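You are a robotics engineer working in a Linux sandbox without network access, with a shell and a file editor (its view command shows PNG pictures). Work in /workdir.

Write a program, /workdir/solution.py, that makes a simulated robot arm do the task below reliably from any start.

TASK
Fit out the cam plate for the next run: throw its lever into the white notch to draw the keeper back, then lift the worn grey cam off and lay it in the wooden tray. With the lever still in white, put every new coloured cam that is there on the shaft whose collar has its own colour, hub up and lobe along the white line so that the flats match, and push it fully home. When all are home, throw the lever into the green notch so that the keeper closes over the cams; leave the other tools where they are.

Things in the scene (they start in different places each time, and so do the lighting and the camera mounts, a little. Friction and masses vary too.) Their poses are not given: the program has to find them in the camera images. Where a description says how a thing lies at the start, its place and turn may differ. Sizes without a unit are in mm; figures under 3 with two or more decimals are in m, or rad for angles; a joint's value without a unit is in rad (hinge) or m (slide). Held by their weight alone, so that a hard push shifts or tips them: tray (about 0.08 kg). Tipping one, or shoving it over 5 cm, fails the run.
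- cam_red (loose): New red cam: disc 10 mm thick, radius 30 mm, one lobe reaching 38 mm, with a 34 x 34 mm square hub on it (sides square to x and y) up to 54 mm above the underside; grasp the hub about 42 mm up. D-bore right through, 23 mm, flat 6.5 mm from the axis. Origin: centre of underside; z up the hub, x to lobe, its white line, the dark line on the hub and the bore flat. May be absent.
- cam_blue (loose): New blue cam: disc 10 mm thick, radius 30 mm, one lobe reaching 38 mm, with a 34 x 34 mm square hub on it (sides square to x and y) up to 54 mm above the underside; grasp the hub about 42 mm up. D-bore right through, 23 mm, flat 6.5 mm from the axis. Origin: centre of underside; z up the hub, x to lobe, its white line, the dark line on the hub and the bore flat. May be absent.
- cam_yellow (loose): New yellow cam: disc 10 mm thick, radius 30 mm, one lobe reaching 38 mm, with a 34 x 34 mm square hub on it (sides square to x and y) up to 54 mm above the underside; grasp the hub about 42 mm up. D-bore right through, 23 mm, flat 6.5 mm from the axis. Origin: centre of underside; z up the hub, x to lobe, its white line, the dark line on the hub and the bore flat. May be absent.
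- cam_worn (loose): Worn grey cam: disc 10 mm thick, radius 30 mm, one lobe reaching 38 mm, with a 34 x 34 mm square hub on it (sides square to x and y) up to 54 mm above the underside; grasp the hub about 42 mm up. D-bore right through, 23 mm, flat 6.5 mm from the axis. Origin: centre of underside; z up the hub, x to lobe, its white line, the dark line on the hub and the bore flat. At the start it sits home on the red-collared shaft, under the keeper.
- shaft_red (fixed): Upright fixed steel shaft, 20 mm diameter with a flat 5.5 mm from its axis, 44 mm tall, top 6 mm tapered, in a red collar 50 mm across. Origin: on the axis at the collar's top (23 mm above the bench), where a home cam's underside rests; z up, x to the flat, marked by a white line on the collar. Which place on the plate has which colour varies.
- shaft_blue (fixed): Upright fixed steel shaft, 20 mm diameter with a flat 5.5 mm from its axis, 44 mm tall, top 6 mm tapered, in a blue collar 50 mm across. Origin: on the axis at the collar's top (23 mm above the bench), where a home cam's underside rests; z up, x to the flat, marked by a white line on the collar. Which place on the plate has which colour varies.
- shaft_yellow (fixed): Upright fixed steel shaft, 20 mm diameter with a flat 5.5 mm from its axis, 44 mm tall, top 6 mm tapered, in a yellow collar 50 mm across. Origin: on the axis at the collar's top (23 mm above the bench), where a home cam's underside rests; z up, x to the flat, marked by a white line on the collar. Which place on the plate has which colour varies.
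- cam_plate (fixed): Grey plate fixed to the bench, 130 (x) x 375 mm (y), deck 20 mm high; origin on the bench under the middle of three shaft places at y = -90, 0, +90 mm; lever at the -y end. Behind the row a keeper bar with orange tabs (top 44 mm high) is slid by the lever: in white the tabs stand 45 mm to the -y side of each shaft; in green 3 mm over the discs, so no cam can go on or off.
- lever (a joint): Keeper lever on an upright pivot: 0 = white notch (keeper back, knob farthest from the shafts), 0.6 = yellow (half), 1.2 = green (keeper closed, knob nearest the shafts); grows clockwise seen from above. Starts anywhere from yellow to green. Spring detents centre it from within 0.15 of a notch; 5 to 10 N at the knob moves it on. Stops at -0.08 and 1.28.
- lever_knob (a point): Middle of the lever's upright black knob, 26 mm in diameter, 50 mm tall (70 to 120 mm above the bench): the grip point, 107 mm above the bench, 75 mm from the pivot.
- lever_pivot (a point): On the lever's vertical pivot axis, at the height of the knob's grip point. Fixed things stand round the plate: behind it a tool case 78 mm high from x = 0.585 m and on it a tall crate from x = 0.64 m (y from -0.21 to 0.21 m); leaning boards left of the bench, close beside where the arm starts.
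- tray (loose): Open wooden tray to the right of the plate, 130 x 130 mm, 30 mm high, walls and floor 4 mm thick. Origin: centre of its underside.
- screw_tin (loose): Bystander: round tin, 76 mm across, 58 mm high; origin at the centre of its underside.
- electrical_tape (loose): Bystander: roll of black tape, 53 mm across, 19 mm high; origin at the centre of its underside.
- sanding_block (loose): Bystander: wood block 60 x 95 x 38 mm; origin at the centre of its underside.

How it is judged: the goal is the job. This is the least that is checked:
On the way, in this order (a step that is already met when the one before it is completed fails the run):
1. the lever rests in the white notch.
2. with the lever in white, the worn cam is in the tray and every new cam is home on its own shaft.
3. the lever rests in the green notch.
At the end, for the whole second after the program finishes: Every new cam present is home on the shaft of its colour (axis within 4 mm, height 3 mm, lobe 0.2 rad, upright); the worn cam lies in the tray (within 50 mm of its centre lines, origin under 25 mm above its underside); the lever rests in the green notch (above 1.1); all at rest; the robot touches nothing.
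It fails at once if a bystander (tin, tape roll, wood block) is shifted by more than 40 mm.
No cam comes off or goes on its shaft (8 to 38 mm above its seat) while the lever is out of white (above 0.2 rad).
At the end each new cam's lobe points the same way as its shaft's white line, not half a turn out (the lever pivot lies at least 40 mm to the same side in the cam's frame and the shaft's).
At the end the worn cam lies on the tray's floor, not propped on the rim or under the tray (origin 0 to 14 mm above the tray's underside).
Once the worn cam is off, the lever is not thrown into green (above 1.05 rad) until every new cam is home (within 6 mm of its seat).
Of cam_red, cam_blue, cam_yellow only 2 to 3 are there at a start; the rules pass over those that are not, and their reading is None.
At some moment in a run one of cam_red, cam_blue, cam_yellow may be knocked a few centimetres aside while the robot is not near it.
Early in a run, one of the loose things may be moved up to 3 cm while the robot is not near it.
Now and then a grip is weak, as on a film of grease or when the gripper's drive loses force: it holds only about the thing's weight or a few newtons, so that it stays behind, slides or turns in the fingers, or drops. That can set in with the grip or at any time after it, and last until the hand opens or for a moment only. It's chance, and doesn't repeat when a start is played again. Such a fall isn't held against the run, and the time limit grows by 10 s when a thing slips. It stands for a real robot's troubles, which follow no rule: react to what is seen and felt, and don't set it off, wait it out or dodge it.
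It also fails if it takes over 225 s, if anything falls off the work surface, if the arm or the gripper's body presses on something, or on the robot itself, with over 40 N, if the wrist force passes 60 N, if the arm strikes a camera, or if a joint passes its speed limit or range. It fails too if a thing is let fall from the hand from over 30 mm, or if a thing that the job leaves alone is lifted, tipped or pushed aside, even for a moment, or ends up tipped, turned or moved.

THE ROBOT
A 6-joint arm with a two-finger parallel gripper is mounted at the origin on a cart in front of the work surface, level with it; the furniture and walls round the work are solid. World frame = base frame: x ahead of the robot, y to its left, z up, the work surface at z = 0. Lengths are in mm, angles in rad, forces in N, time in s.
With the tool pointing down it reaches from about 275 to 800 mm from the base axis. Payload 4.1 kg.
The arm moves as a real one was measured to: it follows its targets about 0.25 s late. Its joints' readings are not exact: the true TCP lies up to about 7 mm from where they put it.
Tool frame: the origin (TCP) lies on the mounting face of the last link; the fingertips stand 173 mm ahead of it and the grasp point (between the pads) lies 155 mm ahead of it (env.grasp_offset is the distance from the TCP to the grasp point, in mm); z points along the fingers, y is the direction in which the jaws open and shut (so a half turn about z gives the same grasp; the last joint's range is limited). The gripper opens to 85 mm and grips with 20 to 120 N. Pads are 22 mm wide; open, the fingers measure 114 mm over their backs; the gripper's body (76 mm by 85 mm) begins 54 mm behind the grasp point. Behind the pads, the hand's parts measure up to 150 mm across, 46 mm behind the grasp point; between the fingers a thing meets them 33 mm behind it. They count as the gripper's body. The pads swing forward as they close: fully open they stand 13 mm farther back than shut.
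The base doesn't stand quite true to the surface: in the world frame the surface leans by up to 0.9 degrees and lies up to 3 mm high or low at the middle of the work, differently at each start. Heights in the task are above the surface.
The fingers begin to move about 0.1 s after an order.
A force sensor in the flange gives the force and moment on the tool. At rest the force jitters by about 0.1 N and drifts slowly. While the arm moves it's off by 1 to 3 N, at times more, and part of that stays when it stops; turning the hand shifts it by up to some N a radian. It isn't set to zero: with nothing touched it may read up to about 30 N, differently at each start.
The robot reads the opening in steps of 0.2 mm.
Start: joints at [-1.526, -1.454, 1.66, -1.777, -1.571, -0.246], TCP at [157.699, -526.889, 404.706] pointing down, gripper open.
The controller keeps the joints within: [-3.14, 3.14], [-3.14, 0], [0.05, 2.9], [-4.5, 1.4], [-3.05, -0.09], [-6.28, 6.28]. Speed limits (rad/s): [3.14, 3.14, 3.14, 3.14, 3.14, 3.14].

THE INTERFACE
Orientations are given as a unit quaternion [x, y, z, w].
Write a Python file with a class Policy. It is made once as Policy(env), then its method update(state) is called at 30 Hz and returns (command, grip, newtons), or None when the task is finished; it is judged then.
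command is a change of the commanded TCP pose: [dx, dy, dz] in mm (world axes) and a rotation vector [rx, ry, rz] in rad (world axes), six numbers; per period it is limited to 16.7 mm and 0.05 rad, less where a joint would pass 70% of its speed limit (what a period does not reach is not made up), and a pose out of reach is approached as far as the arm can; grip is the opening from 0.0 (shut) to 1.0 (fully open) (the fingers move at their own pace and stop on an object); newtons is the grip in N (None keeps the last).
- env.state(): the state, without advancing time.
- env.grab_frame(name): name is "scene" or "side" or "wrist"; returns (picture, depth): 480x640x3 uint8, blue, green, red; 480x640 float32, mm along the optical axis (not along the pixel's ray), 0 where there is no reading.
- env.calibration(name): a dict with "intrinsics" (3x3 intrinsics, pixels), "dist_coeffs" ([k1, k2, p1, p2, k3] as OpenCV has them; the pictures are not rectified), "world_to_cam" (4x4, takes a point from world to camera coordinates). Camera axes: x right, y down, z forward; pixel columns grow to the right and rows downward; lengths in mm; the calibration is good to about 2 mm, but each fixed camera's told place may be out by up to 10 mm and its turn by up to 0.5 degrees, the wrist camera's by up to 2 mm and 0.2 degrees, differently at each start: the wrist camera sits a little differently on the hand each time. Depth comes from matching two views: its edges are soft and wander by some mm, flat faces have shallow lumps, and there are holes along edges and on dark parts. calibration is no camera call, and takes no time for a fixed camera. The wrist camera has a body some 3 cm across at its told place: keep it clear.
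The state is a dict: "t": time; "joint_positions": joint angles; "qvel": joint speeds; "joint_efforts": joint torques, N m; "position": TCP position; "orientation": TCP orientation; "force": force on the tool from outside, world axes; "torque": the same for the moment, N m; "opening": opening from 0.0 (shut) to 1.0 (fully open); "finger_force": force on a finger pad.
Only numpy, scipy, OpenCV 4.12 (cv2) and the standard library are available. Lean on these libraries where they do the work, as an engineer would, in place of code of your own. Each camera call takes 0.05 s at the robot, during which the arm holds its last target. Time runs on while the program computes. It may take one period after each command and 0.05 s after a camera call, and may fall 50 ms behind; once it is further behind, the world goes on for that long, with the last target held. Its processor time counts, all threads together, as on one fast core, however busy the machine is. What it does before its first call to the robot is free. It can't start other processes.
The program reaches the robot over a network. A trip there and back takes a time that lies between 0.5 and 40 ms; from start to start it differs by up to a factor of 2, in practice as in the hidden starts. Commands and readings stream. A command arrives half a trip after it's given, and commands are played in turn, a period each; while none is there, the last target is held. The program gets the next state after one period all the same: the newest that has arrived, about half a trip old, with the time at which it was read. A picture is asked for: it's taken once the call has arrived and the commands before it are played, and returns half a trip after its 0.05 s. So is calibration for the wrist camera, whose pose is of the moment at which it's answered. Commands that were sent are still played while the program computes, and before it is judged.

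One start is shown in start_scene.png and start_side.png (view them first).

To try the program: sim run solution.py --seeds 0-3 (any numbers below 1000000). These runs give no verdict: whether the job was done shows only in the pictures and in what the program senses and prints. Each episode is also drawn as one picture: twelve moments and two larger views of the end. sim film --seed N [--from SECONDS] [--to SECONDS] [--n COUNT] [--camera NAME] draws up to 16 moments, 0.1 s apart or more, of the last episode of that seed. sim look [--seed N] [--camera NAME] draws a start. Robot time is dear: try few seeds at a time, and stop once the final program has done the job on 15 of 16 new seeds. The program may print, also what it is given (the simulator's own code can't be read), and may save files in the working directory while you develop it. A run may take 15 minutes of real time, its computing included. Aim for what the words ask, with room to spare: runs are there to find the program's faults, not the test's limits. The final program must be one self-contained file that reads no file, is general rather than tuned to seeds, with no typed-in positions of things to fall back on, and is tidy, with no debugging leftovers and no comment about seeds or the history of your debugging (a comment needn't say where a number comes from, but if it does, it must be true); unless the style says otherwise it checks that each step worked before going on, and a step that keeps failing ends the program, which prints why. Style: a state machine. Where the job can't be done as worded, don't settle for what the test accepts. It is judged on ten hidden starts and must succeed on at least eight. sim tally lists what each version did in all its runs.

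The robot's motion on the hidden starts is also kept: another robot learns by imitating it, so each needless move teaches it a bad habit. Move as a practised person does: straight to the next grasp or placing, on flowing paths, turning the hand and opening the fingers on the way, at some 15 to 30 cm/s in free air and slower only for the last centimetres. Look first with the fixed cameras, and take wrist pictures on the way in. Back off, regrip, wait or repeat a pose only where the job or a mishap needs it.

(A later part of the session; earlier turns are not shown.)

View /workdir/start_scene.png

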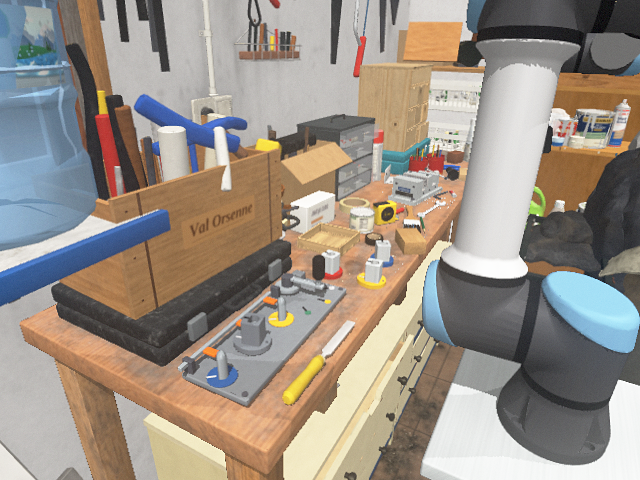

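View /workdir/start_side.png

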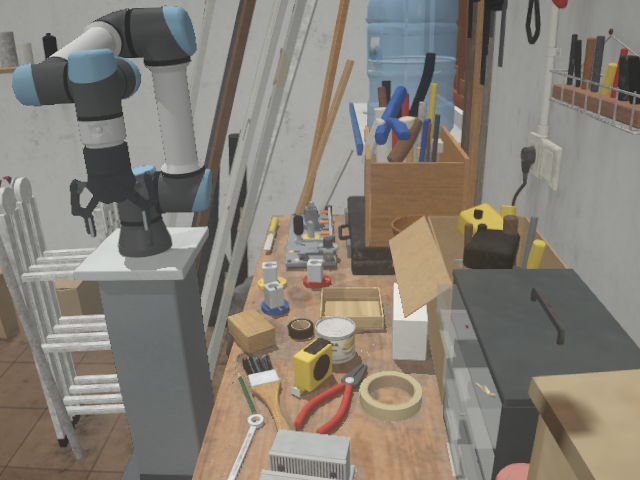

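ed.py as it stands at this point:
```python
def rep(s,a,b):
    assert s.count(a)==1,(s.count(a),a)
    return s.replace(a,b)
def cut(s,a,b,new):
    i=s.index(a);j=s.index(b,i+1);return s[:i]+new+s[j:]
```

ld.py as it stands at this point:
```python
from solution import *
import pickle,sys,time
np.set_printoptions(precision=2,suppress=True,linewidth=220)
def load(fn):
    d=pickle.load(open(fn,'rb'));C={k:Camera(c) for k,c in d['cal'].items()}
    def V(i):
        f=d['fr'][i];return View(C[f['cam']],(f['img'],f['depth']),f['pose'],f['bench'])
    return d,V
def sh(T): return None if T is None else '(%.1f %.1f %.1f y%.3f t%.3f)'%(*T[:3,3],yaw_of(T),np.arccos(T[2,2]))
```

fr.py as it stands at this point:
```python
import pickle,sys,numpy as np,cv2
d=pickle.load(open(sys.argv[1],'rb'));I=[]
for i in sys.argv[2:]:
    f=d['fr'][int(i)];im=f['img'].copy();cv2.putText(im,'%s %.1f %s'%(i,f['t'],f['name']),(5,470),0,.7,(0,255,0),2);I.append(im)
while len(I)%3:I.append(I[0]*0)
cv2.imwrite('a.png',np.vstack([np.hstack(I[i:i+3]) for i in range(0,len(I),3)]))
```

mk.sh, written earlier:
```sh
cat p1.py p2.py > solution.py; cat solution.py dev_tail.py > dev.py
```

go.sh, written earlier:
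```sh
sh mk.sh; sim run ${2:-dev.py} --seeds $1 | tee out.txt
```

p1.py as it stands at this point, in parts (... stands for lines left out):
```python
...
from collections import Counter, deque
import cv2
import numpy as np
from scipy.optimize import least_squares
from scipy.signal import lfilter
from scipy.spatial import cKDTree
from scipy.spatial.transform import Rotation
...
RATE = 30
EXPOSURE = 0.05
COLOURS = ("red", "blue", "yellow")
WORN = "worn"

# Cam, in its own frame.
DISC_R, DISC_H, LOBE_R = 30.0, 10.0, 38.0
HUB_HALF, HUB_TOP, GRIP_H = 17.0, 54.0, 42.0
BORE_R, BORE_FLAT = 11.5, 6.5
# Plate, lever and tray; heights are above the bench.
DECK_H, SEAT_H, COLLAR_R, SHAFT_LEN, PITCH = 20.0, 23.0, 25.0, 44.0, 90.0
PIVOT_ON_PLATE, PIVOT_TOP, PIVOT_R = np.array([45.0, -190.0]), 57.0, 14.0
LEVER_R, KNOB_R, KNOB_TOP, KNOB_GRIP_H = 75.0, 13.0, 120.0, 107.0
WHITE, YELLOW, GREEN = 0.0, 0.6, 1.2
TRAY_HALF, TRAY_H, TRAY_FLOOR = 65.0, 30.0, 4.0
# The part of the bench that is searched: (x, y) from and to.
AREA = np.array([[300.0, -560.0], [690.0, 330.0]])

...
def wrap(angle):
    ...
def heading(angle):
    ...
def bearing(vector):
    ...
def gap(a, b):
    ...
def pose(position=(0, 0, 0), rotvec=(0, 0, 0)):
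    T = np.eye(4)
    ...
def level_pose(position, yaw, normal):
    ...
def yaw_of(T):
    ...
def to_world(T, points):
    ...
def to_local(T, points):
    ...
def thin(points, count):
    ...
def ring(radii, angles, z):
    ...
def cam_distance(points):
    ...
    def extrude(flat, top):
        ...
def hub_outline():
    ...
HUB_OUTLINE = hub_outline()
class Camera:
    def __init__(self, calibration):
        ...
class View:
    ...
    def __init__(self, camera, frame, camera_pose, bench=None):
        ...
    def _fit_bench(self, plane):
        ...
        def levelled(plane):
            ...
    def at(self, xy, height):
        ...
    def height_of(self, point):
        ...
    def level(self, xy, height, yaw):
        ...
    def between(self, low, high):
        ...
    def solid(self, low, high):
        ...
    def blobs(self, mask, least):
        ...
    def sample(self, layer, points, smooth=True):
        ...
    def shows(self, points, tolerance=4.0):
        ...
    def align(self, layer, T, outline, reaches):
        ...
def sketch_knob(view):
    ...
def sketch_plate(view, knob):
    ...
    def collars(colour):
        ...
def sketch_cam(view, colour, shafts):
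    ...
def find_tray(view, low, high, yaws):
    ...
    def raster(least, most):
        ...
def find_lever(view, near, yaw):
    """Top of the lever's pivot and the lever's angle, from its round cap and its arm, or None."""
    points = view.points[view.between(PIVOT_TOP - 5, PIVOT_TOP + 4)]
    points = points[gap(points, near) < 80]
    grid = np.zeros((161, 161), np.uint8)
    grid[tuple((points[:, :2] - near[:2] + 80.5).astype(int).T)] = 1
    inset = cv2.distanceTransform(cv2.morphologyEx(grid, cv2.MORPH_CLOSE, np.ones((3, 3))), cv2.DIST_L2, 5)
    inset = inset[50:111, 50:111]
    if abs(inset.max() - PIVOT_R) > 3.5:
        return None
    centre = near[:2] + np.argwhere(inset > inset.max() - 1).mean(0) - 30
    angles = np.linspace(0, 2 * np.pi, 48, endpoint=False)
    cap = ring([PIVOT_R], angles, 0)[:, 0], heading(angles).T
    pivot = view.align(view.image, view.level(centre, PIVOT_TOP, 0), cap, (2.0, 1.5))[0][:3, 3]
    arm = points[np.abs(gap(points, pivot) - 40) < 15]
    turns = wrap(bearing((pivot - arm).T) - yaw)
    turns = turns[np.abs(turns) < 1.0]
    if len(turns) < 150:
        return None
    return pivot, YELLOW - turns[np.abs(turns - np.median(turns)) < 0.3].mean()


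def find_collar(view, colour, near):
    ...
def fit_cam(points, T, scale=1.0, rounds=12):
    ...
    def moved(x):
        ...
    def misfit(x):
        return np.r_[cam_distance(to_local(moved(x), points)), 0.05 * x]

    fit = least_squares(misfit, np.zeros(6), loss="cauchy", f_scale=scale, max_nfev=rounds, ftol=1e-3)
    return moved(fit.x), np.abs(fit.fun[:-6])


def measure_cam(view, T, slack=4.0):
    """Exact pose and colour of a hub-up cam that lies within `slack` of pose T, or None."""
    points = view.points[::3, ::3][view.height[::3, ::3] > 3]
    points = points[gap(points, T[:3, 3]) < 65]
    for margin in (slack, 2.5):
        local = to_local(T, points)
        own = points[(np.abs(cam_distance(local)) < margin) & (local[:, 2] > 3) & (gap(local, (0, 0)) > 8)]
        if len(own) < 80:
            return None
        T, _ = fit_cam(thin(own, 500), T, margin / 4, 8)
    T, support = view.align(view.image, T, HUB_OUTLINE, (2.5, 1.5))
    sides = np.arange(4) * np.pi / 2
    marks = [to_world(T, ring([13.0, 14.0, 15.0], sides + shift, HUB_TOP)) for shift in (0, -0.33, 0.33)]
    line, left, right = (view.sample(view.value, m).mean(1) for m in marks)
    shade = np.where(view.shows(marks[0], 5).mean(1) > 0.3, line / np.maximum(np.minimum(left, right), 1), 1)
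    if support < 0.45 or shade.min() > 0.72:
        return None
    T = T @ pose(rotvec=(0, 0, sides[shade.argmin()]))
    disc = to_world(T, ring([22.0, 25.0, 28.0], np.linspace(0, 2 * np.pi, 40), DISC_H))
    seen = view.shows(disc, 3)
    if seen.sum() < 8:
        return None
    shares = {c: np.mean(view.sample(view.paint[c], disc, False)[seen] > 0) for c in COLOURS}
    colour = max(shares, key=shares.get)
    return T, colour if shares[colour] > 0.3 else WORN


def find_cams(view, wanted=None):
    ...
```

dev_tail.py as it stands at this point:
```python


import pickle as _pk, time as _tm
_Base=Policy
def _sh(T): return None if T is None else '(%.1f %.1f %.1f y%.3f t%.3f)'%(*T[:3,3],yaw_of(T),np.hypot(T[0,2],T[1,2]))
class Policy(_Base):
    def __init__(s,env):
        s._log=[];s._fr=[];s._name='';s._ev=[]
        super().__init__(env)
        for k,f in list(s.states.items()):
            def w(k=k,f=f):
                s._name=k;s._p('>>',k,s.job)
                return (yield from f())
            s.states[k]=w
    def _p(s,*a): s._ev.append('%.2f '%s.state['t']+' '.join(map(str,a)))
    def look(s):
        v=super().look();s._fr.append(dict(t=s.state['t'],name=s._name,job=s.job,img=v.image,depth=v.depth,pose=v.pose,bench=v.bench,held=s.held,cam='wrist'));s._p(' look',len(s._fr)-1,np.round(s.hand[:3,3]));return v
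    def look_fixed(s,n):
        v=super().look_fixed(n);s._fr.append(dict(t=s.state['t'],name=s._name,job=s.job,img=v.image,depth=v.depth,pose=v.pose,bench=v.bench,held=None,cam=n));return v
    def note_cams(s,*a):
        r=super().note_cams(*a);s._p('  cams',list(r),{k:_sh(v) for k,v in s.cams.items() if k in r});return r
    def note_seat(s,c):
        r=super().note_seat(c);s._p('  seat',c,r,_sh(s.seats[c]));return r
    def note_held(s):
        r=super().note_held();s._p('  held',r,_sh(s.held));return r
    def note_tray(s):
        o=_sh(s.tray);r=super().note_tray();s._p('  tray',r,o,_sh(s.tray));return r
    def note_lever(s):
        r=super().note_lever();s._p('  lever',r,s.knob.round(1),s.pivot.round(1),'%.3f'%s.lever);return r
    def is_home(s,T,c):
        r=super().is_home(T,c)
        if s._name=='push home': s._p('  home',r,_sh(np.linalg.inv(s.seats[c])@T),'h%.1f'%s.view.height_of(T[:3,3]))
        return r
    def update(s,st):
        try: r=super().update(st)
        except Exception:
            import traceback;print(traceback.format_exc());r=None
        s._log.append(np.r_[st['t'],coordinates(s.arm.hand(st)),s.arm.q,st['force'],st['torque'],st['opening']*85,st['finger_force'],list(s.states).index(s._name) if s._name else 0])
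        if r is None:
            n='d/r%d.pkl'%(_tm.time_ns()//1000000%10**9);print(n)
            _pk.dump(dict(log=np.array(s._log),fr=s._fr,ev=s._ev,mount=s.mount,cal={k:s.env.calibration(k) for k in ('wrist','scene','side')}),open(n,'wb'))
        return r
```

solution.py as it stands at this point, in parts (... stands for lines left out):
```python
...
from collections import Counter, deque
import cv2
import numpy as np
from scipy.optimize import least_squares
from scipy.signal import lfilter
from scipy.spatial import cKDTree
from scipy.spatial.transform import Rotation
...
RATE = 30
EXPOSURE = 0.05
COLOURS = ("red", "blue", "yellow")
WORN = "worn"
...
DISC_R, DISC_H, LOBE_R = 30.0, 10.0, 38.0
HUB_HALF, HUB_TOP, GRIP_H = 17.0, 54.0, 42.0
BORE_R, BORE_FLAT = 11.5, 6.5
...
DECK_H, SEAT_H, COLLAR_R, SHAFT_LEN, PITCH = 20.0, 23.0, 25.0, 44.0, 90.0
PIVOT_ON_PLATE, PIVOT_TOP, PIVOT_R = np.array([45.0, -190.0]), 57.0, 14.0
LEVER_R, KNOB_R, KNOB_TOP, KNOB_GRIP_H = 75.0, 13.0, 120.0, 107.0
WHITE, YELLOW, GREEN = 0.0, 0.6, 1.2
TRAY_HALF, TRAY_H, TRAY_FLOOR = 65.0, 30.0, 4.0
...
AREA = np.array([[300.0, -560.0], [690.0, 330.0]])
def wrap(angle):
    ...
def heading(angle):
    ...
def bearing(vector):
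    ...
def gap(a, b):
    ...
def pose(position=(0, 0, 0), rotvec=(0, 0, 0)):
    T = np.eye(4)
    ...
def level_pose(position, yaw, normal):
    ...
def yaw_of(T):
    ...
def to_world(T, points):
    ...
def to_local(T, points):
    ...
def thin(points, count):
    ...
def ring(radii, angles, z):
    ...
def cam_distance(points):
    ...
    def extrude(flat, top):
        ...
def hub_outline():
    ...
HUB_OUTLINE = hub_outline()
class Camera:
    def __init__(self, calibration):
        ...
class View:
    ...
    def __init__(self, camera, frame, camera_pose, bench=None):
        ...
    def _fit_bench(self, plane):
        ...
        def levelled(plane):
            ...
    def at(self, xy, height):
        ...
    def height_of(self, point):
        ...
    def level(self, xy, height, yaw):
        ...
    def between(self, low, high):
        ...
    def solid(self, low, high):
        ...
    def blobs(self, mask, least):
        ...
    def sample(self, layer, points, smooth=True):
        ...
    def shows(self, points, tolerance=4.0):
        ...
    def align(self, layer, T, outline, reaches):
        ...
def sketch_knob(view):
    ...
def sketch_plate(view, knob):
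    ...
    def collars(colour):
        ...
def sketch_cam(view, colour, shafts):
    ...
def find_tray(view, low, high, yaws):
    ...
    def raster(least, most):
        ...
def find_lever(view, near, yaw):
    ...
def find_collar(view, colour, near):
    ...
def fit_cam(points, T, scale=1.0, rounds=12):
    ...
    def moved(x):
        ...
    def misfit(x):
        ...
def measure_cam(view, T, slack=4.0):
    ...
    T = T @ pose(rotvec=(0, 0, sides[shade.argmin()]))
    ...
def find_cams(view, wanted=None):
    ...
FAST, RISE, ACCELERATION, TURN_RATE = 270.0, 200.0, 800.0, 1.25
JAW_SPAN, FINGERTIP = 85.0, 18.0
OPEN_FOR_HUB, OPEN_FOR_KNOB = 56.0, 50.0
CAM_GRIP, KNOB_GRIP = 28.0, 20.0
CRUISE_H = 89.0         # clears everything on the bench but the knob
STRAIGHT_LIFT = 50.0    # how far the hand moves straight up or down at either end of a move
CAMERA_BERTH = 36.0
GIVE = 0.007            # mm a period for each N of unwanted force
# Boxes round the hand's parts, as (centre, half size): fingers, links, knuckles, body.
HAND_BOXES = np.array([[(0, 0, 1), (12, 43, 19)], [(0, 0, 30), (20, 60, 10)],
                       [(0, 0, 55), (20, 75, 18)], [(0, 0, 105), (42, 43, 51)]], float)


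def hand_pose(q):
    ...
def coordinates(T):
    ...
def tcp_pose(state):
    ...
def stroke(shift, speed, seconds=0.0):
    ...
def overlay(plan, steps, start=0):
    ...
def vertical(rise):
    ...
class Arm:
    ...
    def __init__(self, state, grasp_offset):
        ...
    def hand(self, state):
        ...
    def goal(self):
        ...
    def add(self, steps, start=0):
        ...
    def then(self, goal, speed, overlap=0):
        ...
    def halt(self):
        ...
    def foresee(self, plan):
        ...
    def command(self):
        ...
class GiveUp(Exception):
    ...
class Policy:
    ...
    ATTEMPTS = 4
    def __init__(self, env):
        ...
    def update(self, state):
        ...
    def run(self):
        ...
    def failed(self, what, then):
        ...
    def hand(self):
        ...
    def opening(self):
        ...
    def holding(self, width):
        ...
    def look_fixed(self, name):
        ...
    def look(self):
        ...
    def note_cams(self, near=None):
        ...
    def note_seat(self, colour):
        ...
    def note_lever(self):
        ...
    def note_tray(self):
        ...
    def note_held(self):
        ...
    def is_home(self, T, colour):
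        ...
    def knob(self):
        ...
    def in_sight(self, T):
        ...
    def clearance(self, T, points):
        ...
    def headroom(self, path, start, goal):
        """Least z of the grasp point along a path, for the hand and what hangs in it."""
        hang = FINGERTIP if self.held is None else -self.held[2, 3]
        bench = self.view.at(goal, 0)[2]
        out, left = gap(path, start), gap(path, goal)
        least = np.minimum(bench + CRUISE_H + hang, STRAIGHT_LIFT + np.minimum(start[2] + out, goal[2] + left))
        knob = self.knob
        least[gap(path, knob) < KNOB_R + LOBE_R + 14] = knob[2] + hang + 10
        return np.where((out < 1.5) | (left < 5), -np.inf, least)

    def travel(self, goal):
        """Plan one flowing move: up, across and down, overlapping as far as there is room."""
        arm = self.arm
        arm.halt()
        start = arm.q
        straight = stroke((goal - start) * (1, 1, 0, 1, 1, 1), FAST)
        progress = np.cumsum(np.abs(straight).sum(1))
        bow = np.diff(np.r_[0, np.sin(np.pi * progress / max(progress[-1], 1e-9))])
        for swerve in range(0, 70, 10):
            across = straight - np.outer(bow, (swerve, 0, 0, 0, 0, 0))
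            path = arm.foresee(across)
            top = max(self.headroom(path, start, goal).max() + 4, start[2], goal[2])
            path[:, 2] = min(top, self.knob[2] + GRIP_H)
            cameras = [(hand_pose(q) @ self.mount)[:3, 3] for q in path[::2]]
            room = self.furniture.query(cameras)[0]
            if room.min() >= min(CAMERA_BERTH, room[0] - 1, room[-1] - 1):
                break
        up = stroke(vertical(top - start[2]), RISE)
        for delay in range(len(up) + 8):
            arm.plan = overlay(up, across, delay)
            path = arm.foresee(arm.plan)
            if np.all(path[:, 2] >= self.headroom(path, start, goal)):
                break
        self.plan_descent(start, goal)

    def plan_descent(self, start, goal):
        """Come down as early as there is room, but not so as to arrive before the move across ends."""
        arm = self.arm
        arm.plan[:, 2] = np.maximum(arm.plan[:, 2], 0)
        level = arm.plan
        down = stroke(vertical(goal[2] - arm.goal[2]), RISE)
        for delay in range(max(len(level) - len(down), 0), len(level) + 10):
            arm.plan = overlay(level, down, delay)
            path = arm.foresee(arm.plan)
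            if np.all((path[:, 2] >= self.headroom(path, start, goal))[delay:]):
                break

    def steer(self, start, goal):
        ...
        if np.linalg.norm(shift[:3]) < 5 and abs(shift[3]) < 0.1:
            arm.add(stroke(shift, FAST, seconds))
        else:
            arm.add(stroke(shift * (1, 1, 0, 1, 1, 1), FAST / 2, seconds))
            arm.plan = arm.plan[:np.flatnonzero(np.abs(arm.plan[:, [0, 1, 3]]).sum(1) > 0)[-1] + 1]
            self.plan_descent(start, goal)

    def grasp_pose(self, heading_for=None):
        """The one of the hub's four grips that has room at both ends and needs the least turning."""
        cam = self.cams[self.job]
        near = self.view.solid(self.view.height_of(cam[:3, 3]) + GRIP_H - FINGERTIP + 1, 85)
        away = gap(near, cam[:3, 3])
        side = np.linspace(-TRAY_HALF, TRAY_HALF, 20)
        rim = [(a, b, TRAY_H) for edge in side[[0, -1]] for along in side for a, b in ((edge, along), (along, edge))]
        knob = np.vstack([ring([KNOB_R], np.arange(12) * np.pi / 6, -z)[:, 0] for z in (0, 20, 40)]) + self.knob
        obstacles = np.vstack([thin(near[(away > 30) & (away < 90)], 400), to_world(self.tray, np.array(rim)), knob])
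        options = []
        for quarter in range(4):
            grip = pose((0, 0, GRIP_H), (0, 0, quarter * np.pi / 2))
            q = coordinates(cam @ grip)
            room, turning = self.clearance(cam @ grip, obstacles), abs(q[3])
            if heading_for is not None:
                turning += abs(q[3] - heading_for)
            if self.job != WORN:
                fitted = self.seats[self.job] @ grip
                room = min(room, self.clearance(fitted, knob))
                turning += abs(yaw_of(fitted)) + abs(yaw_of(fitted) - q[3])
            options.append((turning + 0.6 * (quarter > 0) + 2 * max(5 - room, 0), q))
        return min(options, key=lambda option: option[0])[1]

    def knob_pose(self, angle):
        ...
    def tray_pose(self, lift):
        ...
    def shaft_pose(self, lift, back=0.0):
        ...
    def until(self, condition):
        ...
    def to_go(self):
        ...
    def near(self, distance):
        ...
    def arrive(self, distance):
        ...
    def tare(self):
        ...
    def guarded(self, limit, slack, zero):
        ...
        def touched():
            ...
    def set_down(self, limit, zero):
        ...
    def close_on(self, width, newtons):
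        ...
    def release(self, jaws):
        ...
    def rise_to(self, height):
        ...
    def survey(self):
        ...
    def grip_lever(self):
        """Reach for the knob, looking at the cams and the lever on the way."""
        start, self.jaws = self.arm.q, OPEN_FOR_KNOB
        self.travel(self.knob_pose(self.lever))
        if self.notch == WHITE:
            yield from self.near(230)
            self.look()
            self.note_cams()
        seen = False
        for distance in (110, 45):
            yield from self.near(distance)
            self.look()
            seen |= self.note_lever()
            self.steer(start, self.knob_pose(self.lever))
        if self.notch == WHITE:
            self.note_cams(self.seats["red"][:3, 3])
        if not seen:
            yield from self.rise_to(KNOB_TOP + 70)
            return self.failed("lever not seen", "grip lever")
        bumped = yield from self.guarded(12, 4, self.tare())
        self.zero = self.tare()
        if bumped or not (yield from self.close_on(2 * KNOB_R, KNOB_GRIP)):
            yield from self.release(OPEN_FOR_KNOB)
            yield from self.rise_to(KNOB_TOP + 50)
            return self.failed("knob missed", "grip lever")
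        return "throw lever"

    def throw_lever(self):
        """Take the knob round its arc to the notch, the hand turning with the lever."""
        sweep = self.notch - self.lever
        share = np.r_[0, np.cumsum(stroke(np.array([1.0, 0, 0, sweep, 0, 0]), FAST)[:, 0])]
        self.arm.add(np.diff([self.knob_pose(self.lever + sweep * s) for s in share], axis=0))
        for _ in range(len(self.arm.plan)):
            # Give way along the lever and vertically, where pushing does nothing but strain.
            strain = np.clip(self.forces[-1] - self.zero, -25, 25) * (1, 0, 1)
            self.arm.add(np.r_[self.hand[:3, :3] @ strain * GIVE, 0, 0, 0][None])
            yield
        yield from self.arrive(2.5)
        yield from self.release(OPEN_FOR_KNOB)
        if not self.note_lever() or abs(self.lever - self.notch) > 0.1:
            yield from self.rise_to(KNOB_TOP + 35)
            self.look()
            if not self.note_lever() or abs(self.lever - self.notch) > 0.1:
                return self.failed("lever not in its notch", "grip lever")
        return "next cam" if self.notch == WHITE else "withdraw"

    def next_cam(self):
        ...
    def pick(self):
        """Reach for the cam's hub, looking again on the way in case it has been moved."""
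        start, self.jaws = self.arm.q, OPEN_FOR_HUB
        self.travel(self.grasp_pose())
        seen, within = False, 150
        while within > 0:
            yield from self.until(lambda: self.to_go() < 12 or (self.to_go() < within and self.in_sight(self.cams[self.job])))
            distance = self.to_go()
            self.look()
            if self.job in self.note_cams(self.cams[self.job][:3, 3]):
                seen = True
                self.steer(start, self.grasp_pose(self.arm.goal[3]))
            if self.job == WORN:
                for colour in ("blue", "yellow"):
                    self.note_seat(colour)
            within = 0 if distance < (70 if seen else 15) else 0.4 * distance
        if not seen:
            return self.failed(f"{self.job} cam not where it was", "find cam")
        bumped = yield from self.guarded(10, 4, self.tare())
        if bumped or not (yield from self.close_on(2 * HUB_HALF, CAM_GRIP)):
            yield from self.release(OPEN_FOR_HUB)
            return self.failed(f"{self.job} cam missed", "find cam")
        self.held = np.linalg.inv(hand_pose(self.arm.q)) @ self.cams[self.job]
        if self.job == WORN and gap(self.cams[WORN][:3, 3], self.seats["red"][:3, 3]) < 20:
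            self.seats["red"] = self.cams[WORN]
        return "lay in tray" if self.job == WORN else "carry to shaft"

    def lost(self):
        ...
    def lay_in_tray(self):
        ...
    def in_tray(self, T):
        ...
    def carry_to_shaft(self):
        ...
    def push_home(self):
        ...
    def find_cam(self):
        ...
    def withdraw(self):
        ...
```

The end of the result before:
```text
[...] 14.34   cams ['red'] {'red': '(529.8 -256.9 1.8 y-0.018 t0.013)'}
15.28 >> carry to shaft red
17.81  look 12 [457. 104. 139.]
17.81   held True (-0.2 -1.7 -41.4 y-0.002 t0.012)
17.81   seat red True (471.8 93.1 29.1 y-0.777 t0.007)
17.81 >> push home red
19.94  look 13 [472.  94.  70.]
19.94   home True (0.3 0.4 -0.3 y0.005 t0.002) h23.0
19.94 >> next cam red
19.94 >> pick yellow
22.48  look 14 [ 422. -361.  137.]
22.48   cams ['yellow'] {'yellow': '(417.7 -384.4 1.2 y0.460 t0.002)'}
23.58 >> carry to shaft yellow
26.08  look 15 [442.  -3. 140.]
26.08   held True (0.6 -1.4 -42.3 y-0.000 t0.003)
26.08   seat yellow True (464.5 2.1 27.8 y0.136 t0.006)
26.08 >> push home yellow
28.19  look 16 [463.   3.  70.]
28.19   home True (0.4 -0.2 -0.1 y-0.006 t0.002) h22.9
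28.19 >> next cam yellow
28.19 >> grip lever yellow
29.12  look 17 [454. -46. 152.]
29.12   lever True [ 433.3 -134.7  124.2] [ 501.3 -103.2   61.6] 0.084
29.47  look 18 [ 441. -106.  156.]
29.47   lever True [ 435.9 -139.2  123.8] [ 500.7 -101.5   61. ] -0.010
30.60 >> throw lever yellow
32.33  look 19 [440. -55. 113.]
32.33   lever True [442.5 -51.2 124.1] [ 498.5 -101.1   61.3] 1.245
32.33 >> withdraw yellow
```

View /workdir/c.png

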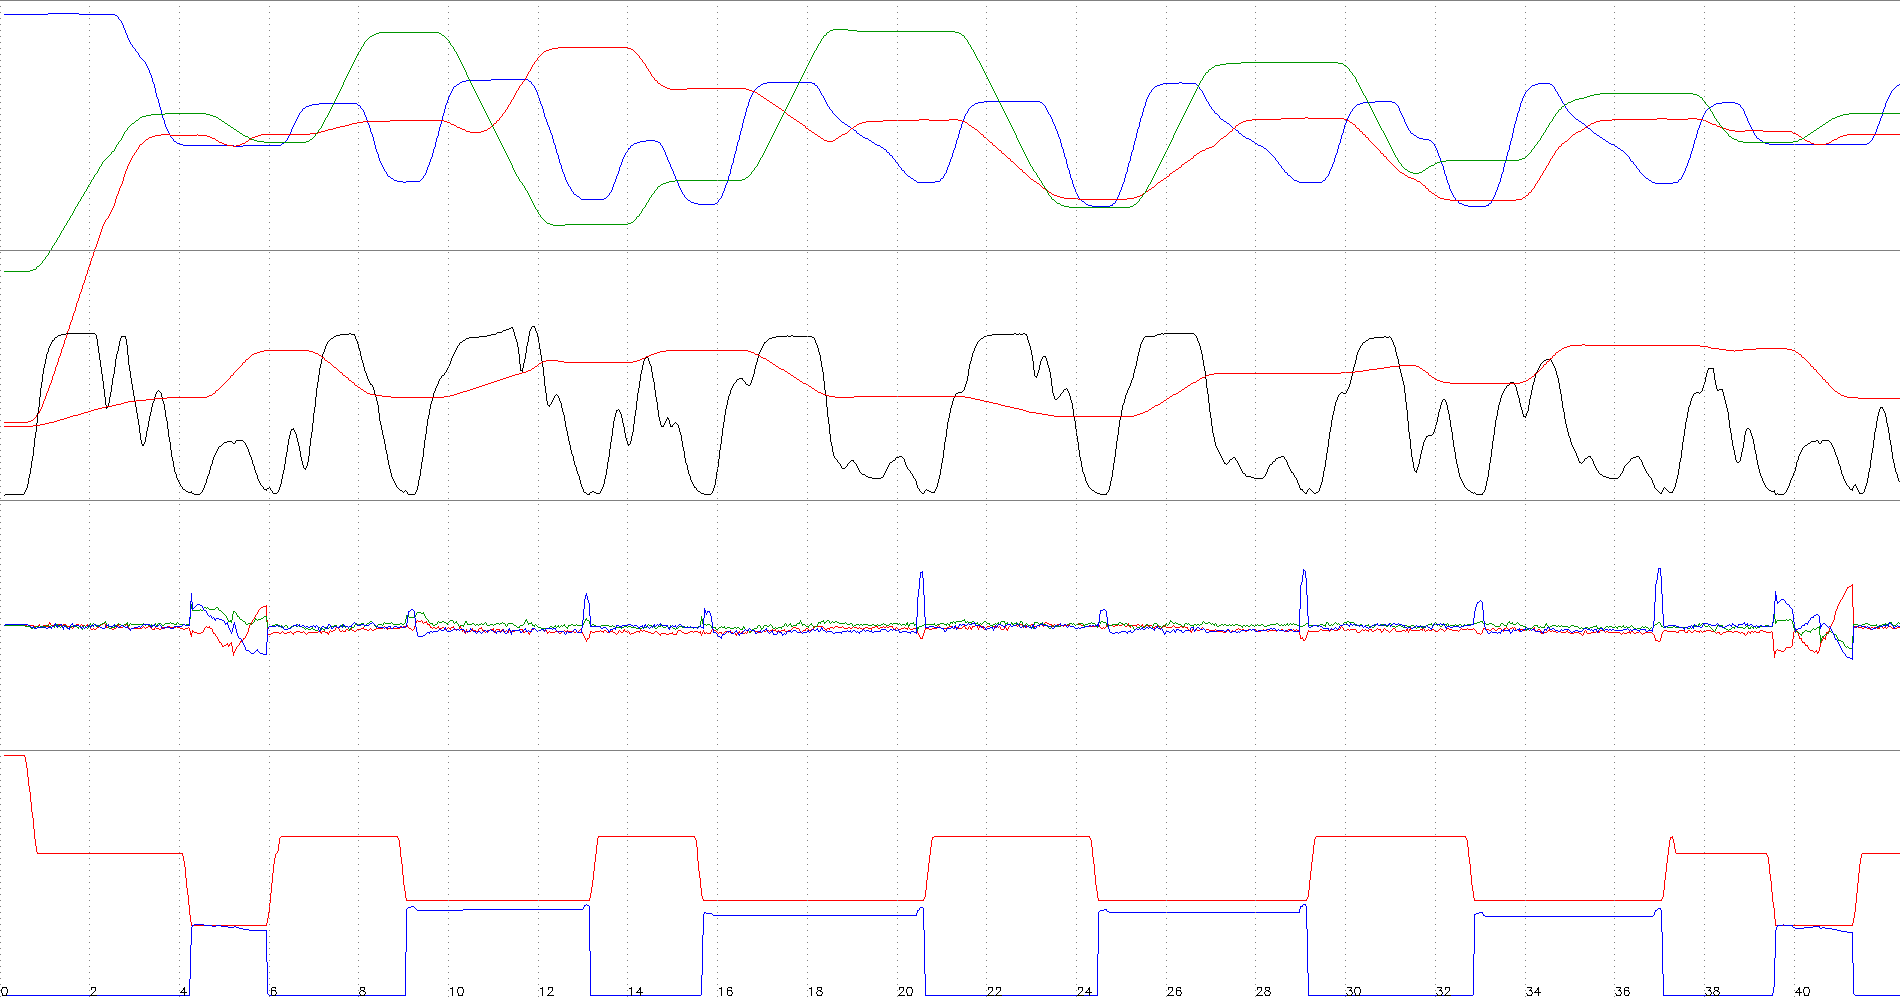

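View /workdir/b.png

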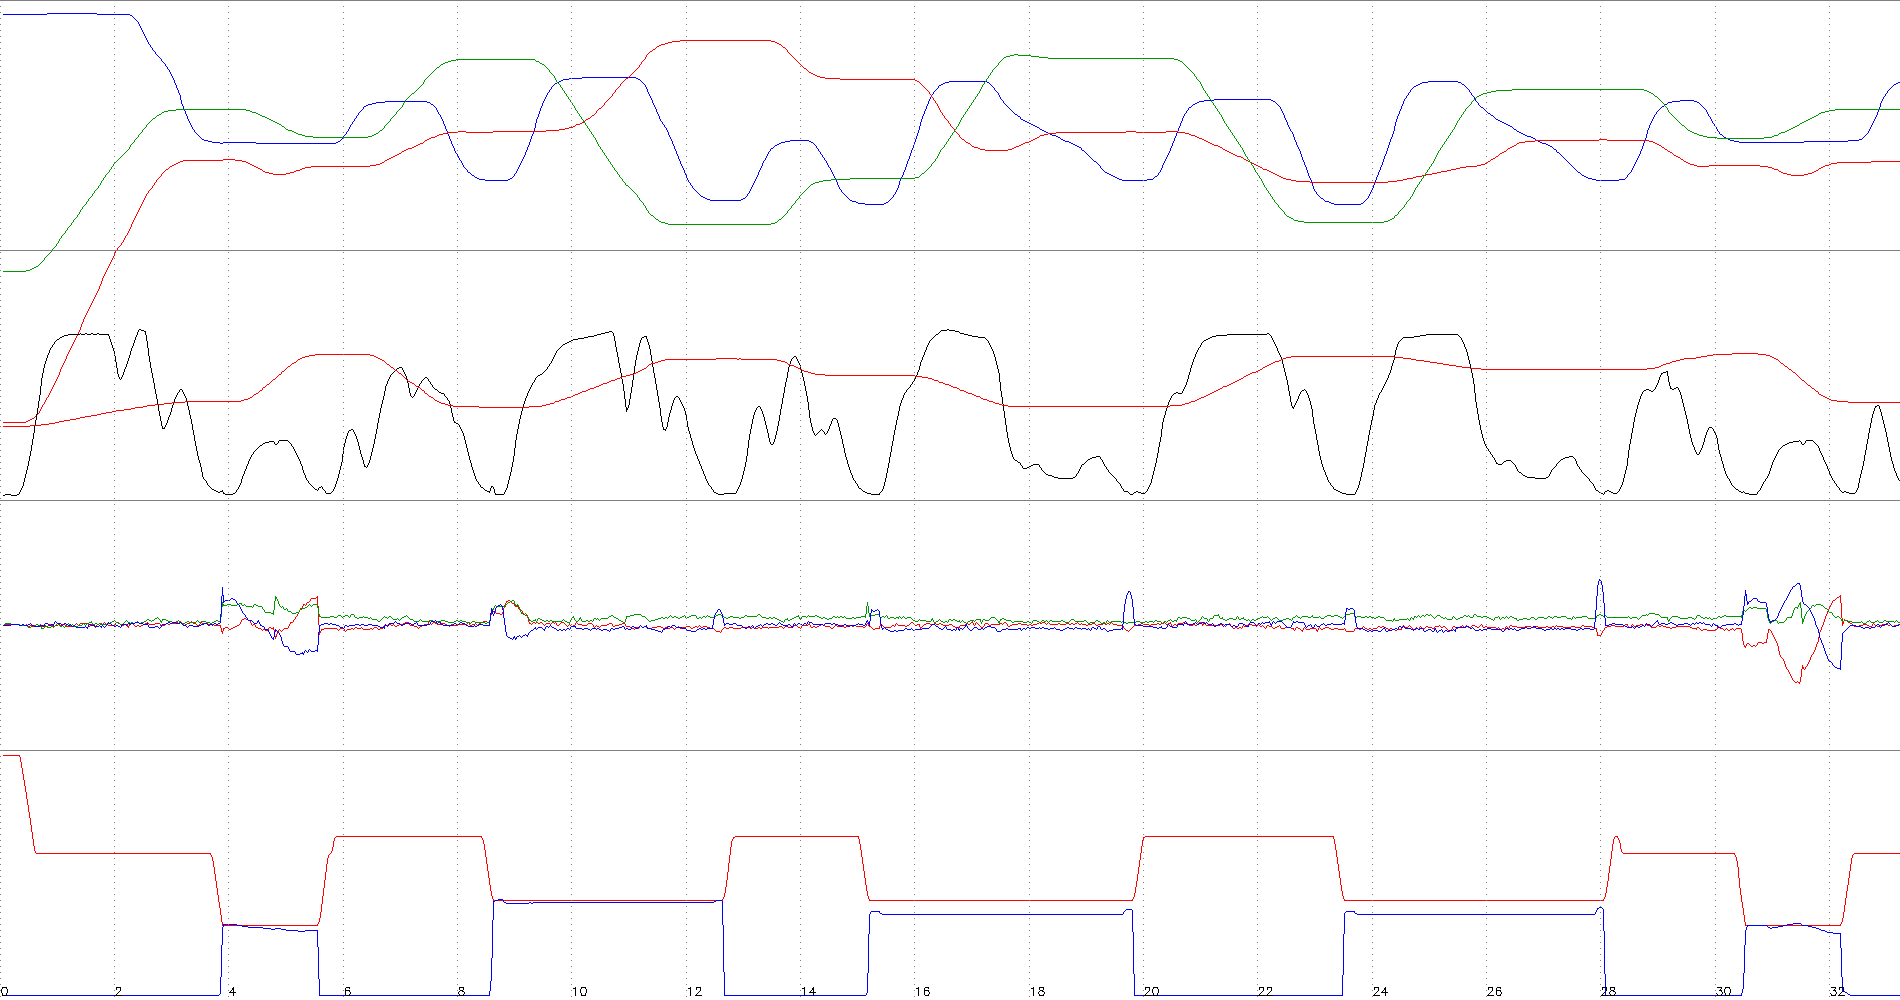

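```bash
cd /workdir; python3 - <<'E'
from ed import *
s=open('p1.py').read()
s=rep(s,'''    cap = ring([PIVOT_R], angles, 0)[:, 0], heading(angles).T
    pivot = view.align(view.image, view.level(centre, PIVOT_TOP, 0), cap, (2.0, 1.5))[0][:3, 3]
''','''    rim, normals = ring([PIVOT_R], angles, 0)[:, 0], heading(angles).T
    # On the camera's side the cap's edge is lost against its own wall.
    sharp = normals @ (view.pose[:2, 3] - centre) < PIVOT_R + 3
    T, _ = view.align(view.image, view.level(centre, PIVOT_TOP, 0), (rim[sharp], normals[sharp]), (2.5, 1.5))
    pivot = T[:3, 3]
''')
open('p1.py','w').write(s)
s=open('p2.py').read()
s=rep(s,"GIVE = 0.007 ","GIVE = 0.003 ")
s=s.replace("self.notch) > 0.1:","self.notch) > 0.12:")
s=rep(s,'''    def travel(self, goal):
        """Plan one flowing move: up, across and down, overlapping as far as there is room."""''','''    def is_clear(self, plan, start, goal, after=0):
        path = self.arm.foresee(plan)[after:]
        return np.all(path[:, 2] >= self.headroom(path, start, goal))

    def travel(self, goal, short=0.0):
        """Plan one flowing move: up, across and down to `short` above the goal, overlapping where there is room."""''')
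s=cut(s,"            path = arm.foresee(arm.plan)\n            if np.all(path[:, 2] >= self.headroom(path, start, goal)):","    def grasp_pose",'''            if self.is_clear(arm.plan, start, goal):
                break
        self.plan_descent(start, goal, short)

    def plan_descent(self, start, goal, short=0.0):
        """Come down as early as there is room, but not so as to arrive before the move across ends."""
        arm = self.arm
        before = arm.plan
        down = stroke(vertical(goal[2] + short - arm.goal[2]), RISE)
        sinking = np.flatnonzero(before[:, 2] < -1.5)
        first = max(len(before) - len(down), sinking[-1] - 4 if len(sinking) else 0, 0)
        for delay in range(first, len(before) + 10):
            arm.plan = overlay(before, down, delay)
            if self.is_clear(arm.plan, start, goal, delay):
                break

    def steer(self, start, goal):
        """Bend the move under way towards a better known goal."""
        arm = self.arm
        shift = (goal - arm.goal) * (1, 1, 0, 1, 1, 1)
        moving = np.flatnonzero(np.abs(arm.plan[:, :2]).sum(1) > 1e-6)
        arm.add(stroke(shift, FAST / 2, moving[-1] / RATE if len(moving) else 0.2))
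        if gap(shift, (0, 0)) > 6 and not self.is_clear(arm.plan, start, goal):
            arm.plan[:, 2] = np.maximum(arm.plan[:, 2], 0)
            arm.plan = arm.plan[:np.flatnonzero(arm.plan.any(1))[-1] + 1]
        self.plan_descent(start, goal)

''')
s=rep(s,"return np.where((out < 1.5) | (left < 5), -np.inf, least)","arrived = (left < 5) & (np.abs(path[:, 3] - goal[3]) < 0.15)\n        return np.where((out < 1.5) | arrived, -np.inf, least)")
s=rep(s,"self.travel(self.grasp_pose())","self.travel(self.grasp_pose(), short=STRAIGHT_LIFT)")
s=cut(s,"        seen, within = False, 150","        if not seen:",'''        seen, within = False, 150
        while within > 0:
            cam = self.cams[self.job]
            yield from self.until(lambda: self.to_go() < (within if self.in_sight(cam) else min(within, 30)))
            distance = self.to_go()
            self.look()
            if self.note_job():
                seen = True
                self.steer(start, self.grasp_pose(self.arm.goal[3]))
            if self.job == WORN:
                for colour in ("blue", "yellow"):
                    self.note_seat(colour)
            within = 0 if distance < (70 if seen else 8) else 0.3 * distance
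''')
s=rep(s,"    def note_seat",'''    def note_job(self):
        """Update the cam in work from the latest view, where it was or close by; True if it was seen."""
        found = measure_cam(self.view, self.cams[self.job], 5.0)
        if found and found[1] == self.job:
            self.cams[self.job] = found[0]
            return True
        return self.job in self.note_cams(self.cams[self.job][:3, 3])

    def note_seat''')
open('p2.py','w').write(s)
s=open('dev_tail.py').read()
s=rep(s,"    def note_seat","    def note_job(s):\n        r=super().note_job();s._p('  job',r,_sh(s.cams[s.job]));return r\n    def note_seat")
open('dev_tail.py','w').write(s)
E
sh mk.sh; cat > t5.py <<'E'
from ld import *
import solution as S
d,V=load('d/r218876184.pkl')
for r in (13,13.5,14,14.5,15):
    S.PIVOT_R=r
    o=np.array([np.r_[find_lever(V(i),np.array([505.1,-102,60]),-.099)] for i in (2,3,4,5,6,19,20,21,22)]);print(r,o[:,:2].std(0),o[:,0],o[:,1],o[:,3])
oa=View.align
def al(s,*a):
    r=oa(s,*a);print('   support %.2f'%r[1],sh(r[0]));return r
View.align=al
d,V=load('d/r219178913.pkl')
for i in (4,6,7):
    v=V(i);print(i,{k:sh(x) for k,x in find_cams(v).items()});r=measure_cam(v,v.level((472.6,91.4),23,-.8));print(r and sh(r[0]))
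E
python3 t5.py; python3 fr.py d/r219178913.pkl 6 7 11
```

View /workdir/a.png

```text
13 [1.72 0.98] [505.77 508.2  509.1  510.47 511.66 511.13 510.94 510.16 510.21] [-104.48 -102.88 -102.77 -102.   -101.11 -101.29 -101.63 -101.75 -102.22] [ 1.21  1.21  1.2  -0.01  0.01 -0.01 -0.01  1.19  1.2 ]
13.5 [1.83 1.4 ] [505.38 507.87 509.13 509.78 511.65 511.3  510.96 509.79 509.98] [-105.04 -103.48 -103.35 -102.15 -100.44 -100.76 -101.05 -101.96 -102.59] [ 1.23  1.22  1.21 -0.01 -0.01 -0.02 -0.02  1.2   1.21]
14 [2.1  1.83] [504.91 507.45 509.46 509.18 511.5  511.49 511.87 508.66 508.71] [-105.65 -103.93 -104.03 -101.96  -99.84 -100.21 -100.74 -101.91 -102.55] [ 1.25  1.24  1.22 -0.02 -0.02 -0.03 -0.02  1.22  1.23]
14.5 [2.09 2.35] [504.64 507.13 509.75 509.05 512.01 511.08 509.97 507.92 508.08] [-106.29 -104.5  -104.6  -103.08  -99.37  -99.4   -99.9  -101.93 -102.43] [ 1.26  1.26  1.23  0.   -0.03 -0.05 -0.06  1.23  1.24]
15 [2.41 2.04] [505.96 505.94 509.59 514.08 510.64 508.73 508.27 507.31 507.49] [-106.54 -101.73 -105.1  -102.53  -99.56 -101.07 -100.92 -101.76 -102.25] [ 1.24  1.22  1.24  0.05 -0.04 -0.04 -0.06  1.24  1.25]
   support 0.70 (471.5 93.4 26.0 y0.767 t0.009)
4 {'worn': '(471.5 93.4 26.0 y-0.804 t0.009)'}
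   support 0.82 (471.5 93.9 26.1 y-0.801 t0.015)
(471.5 93.9 26.1 y-0.801 t0.015)
   support 0.52 (472.6 91.4 27.3 y0.770 t0.011)
6 {'worn': '(472.6 91.4 27.3 y-0.801 t0.011)'}
   support 0.59 (472.4 91.8 27.3 y-0.799 t0.007)
(472.4 91.8 27.3 y-0.799 t0.007)
   support 0.68 (472.6 92.5 28.5 y0.770 t0.015)
7 {}
   support 0.75 (472.3 92.9 28.5 y-0.803 t0.005)
(472.3 92.9 28.5 y-0.803 t0.005)
```

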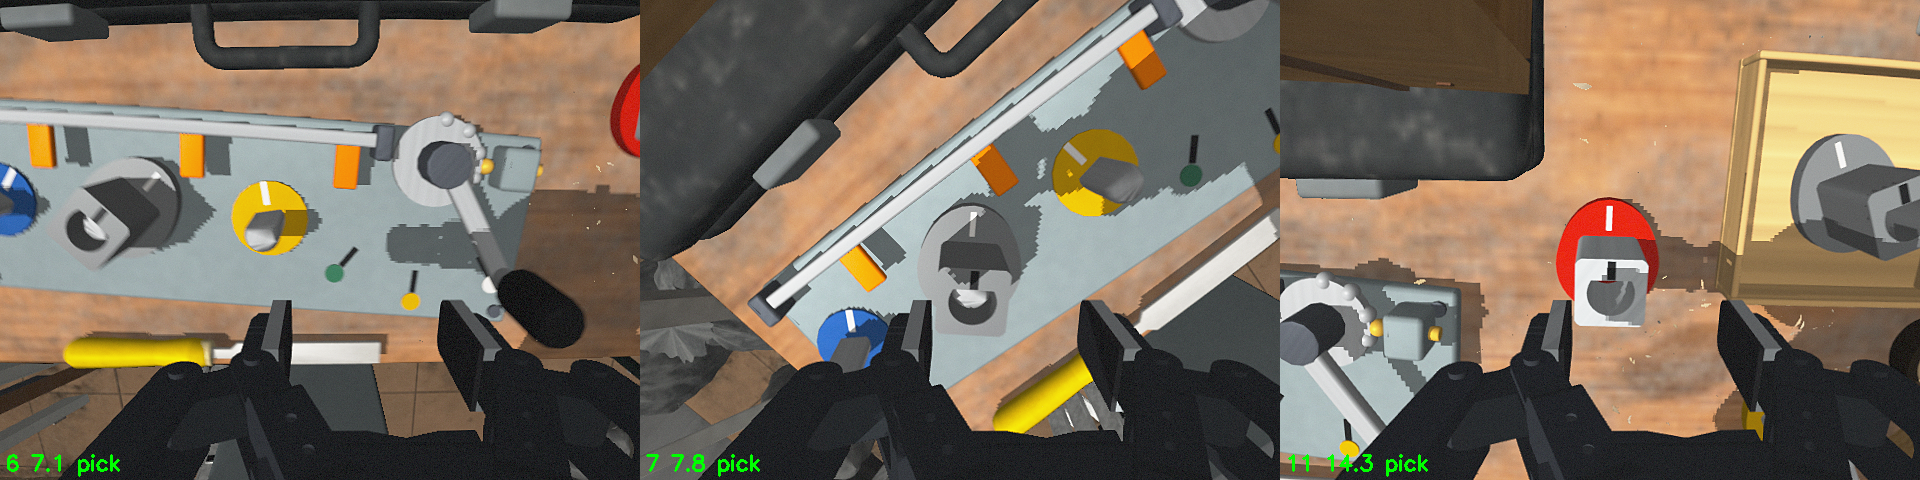

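```bash
cd /workdir; python3 - <<'E'
from ed import *
s=open('p1.py').read()
s=s.replace("57.0, 14.0","57.0, 13.0")
s=cut(s,"    sides = np.arange(4) * np.pi / 2\n    marks","    disc = to_world",'''    turned = [T @ pose(rotvec=(0, 0, quarter * np.pi / 2)) for quarter in range(4)]
    signs = np.array([lobe_signs(view, option) for option in turned])
    if support < 0.4 or signs.max() - np.sort(signs)[-2] < 0.35:
        return None
    T = turned[signs.argmax()]
''')
s=rep(s,"def measure_cam",'''def lobe_signs(view, T):
    """Evidence that a cam's lobe is on the +x side of pose T: its two lines and the bore's flat."""
    def strip(xs, ys, z):
        return to_world(T, np.array([[(x, y, z) for x in xs] for y in ys], float))

    def contrast(xs, z, sign):
        points = strip(xs, (-4.5, 0, 4.5), z)
        left, line, right = sign * np.log(view.sample(view.value, points) + 5)
        return np.mean(np.clip(2 * (line - np.maximum(left, right)), 0, 1) * view.shows(points).all(0))

    flat = view.shows(strip((8.5, 9.5), (-3, 0, 3), HUB_TOP), 2.5).mean()
    return contrast((11, 12, 13, 14), HUB_TOP, -1) + contrast((24, 26, 28), DISC_H, 1) + 0.6 * flat


def measure_cam''')
open('p1.py','w').write(s)
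E
sh mk.sh; cat > t6.py <<'E'
from ld import *
import solution as S,glob
o=S.lobe_signs;B=[]
def ls(v,T):
    B.append(o(v,T));return B[-1]
S.lobe_signs=ls
for fn in sorted(glob.glob('d/r*.pkl')):
    d,V=load(fn);out=[]
    for i,f in enumerate(d['fr']):
        if f['cam']!='wrist':continue
        v=V(i);B.clear();find_cams(v)
        if f['held'] is not None: measure_cam(v,v.pose@np.linalg.inv(d['mount'])@f['held'],6.)
        for b in np.array(B).reshape(-1,4): b=np.sort(b);out.append('%d:%.1f/%.1f'%(i,b[-1],b[-2]))
    print(fn,*out)
E
python3 t6.py
```

```text
d/r218876184.pkl 2:1.6/0.0 2:1.8/0.0 3:1.6/0.5 3:2.3/0.1 3:1.6/0.4 4:2.3/0.3 4:1.9/0.6 6:2.4/0.6 7:2.5/0.1 8:2.4/0.1 9:2.4/0.2 11:2.4/0.2 11:0.6/0.3 12:1.4/0.2 13:1.6/0.1 16:2.1/0.2 17:1.2/0.2 18:1.6/0.3 19:2.1/0.7 21:1.6/0.6 22:1.7/0.8 22:1.6/0.8
d/r219178913.pkl 2:1.6/0.1 2:0.3/0.0 3:1.9/0.6 4:2.0/0.5 6:2.1/0.5 7:1.5/0.4 8:1.7/0.1 8:1.6/0.3 8:2.2/0.2 9:1.7/0.2 9:2.5/0.3 10:2.6/0.3 10:0.4/0.2 11:2.5/0.0 11:1.7/0.3 12:2.0/0.2 13:1.7/0.4 14:0.8/0.4 14:1.6/0.2 15:1.5/0.3 15:1.7/0.4 16:1.7/0.6 16:1.6/0.2 17:1.7/0.2 17:1.7/0.2 18:1.7/0.0 18:1.6/0.2 19:1.4/0.1
d/r219183194.pkl 2:1.6/0.2 2:1.6/0.0 2:1.7/0.0 3:1.6/0.2 3:1.7/0.3 3:0.2/0.1 3:1.9/0.6 4:1.6/0.2 4:2.1/0.8 5:1.8/0.4 6:2.5/0.1 7:2.6/0.2 8:1.8/0.0 8:1.7/0.5 8:2.6/0.1 9:2.3/0.3 10:2.1/0.0 11:1.9/0.2 12:2.0/0.1 13:1.6/0.2 13:1.0/0.2 14:1.7/0.3 14:0.1/0.0 15:1.7/0.2 15:2.3/0.2 16:1.7/0.6 16:1.2/0.1 17:1.7/0.1 18:1.7/0.2 18:1.7/0.1 19:1.7/0.3 20:1.7/0.2 20:1.6/0.0 21:0.3/0.3 21:1.6/0.0 22:1.1/0.0
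d/r219187908.pkl 2:1.6/0.2 2:1.5/0.2 2:1.9/0.2 3:1.6/0.4 3:1.7/0.6 3:1.7/0.3 4:1.8/0.3 4:1.8/0.4 5:2.1/0.3 6:1.8/0.5 6:2.2/0.3 7:2.3/0.2 8:2.3/0.2 9:2.0/0.4 9:2.3/0.2 10:2.2/0.1 11:1.9/0.4 11:1.8/0.1 12:1.8/0.2 13:1.8/0.2 14:0.6/0.2 14:1.6/0.2 15:2.0/0.3 15:1.6/0.2 16:1.6/0.2 17:1.8/0.2 18:1.3/0.3 18:2.0/0.2 19:2.0/0.2 20:1.6/0.3 20:2.0/0.1 21:1.9/0.3 22:1.7/0.2
d/r219201362.pkl 2:1.6/0.0 2:1.8/0.2 3:1.6/0.4 3:2.2/0.4 4:1.7/0.4 4:2.2/0.5 5:1.4/0.7 5:2.3/0.4 6:1.7/0.4 6:2.2/0.4 7:2.3/0.0 8:2.3/0.2 9:1.7/0.3 9:1.8/0.7 9:0.8/0.6 9:2.2/0.3 11:1.6/0.0 11:2.1/0.3 12:2.1/0.2 13:1.9/0.3 14:1.6/0.4 14:1.6/0.2 15:1.9/0.2 15:1.6/0.4 16:1.6/0.4 17:1.7/0.4 18:1.7/0.4 19:1.6/0.4 19:1.9/0.8 19:1.8/0.3 20:1.8/0.4 21:1.7/0.0 21:1.6/0.2 22:1.4/0.3 23:1.6/0.0
```

```bash
cd /workdir; sed -i 's/signs.max() - np.sort(signs)\[-2\] < 0.35/signs.max() < max(0.9, np.sort(signs)[-2] + 0.5)/' p1.py; sh go.sh 5-12 | grep -v drawn
```

```text
seed 5: ran (36.68 s, 0.29 s of it while the program computed)
  peaks (forces smoothed over 0.04 s; joint_speed as a share of its limit): {'wrist_N': 29.74, 'joint_speed': 0.53}
  printed:
    Done: the cams are home and the keeper is closed.
    d/r219468713.pkl
seed 6: ran (45.78 s, 0.47 s of it while the program computed)
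  peaks (forces smoothed over 0.04 s; joint_speed as a share of its limit): {'wrist_N': 34.66, 'joint_speed': 0.49}
  printed:
    Done: the cams are home and the keeper is closed.
    d/r219483581.pkl
seed 7: ran (44.7 s, 0.42 s of it while the program computed)
  peaks (forces smoothed over 0.04 s; joint_speed as a share of its limit): {'wrist_N': 24.72, 'joint_speed': 0.45}
  printed:
    27.0 s: blue cam slipped out of the fingers
    30.3 s: blue cam slipped out of the fingers
    Done: the cams are home and the keeper is closed.
    d/r219525082.pkl
seed 8: ran (35.85 s, 0.31 s of it while the program computed)
  peaks (forces smoothed over 0.04 s; joint_speed as a share of its limit): {'wrist_N': 27.91, 'joint_speed': 0.46}
  printed:
    Done: the cams are home and the keeper is closed.
    d/r219493471.pkl
seed 9: ran (34.72 s, 0.39 s of it while the program computed)
  peaks (forces smoothed over 0.04 s; joint_speed as a share of its limit): {'wrist_N': 35.55, 'joint_speed': 0.52}
  printed:
    Done: the cams are home and the keeper is closed.
    d/r219603262.pkl
seed 10: ran (38.24 s, 0.12 s of it while the program computed)
  peaks (forces smoothed over 0.04 s; joint_speed as a share of its limit): {'wrist_N': 19.38, 'joint_speed': 0.46}
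  printed:
    9.0 s: worn cam slipped out of the fingers
    Done: the cams are home and the keeper is closed.
    d/r219614369.pkl
seed 11: ran (50.53 s, 0.53 s of it while the program computed)
  peaks (forces smoothed over 0.04 s; joint_speed as a share of its limit): {'wrist_N': 44.57, 'joint_speed': 0.54}
  printed:
    9.4 s: worn cam slipped out of the fingers
    Done: the cams are home and the keeper is closed.
    d/r219662276.pkl
seed 12: ran (38.68 s, 0.43 s of it while the program computed)
  peaks (forces smoothed over 0.04 s; joint_speed as a share of its limit): {'wrist_N': 28.91, 'joint_speed': 0.49}
  printed:
    15.6 s: yellow cam slipped out of the fingers
    Done: the cams are home and the keeper is closed.
    d/r219654395.pkl
8 run
```

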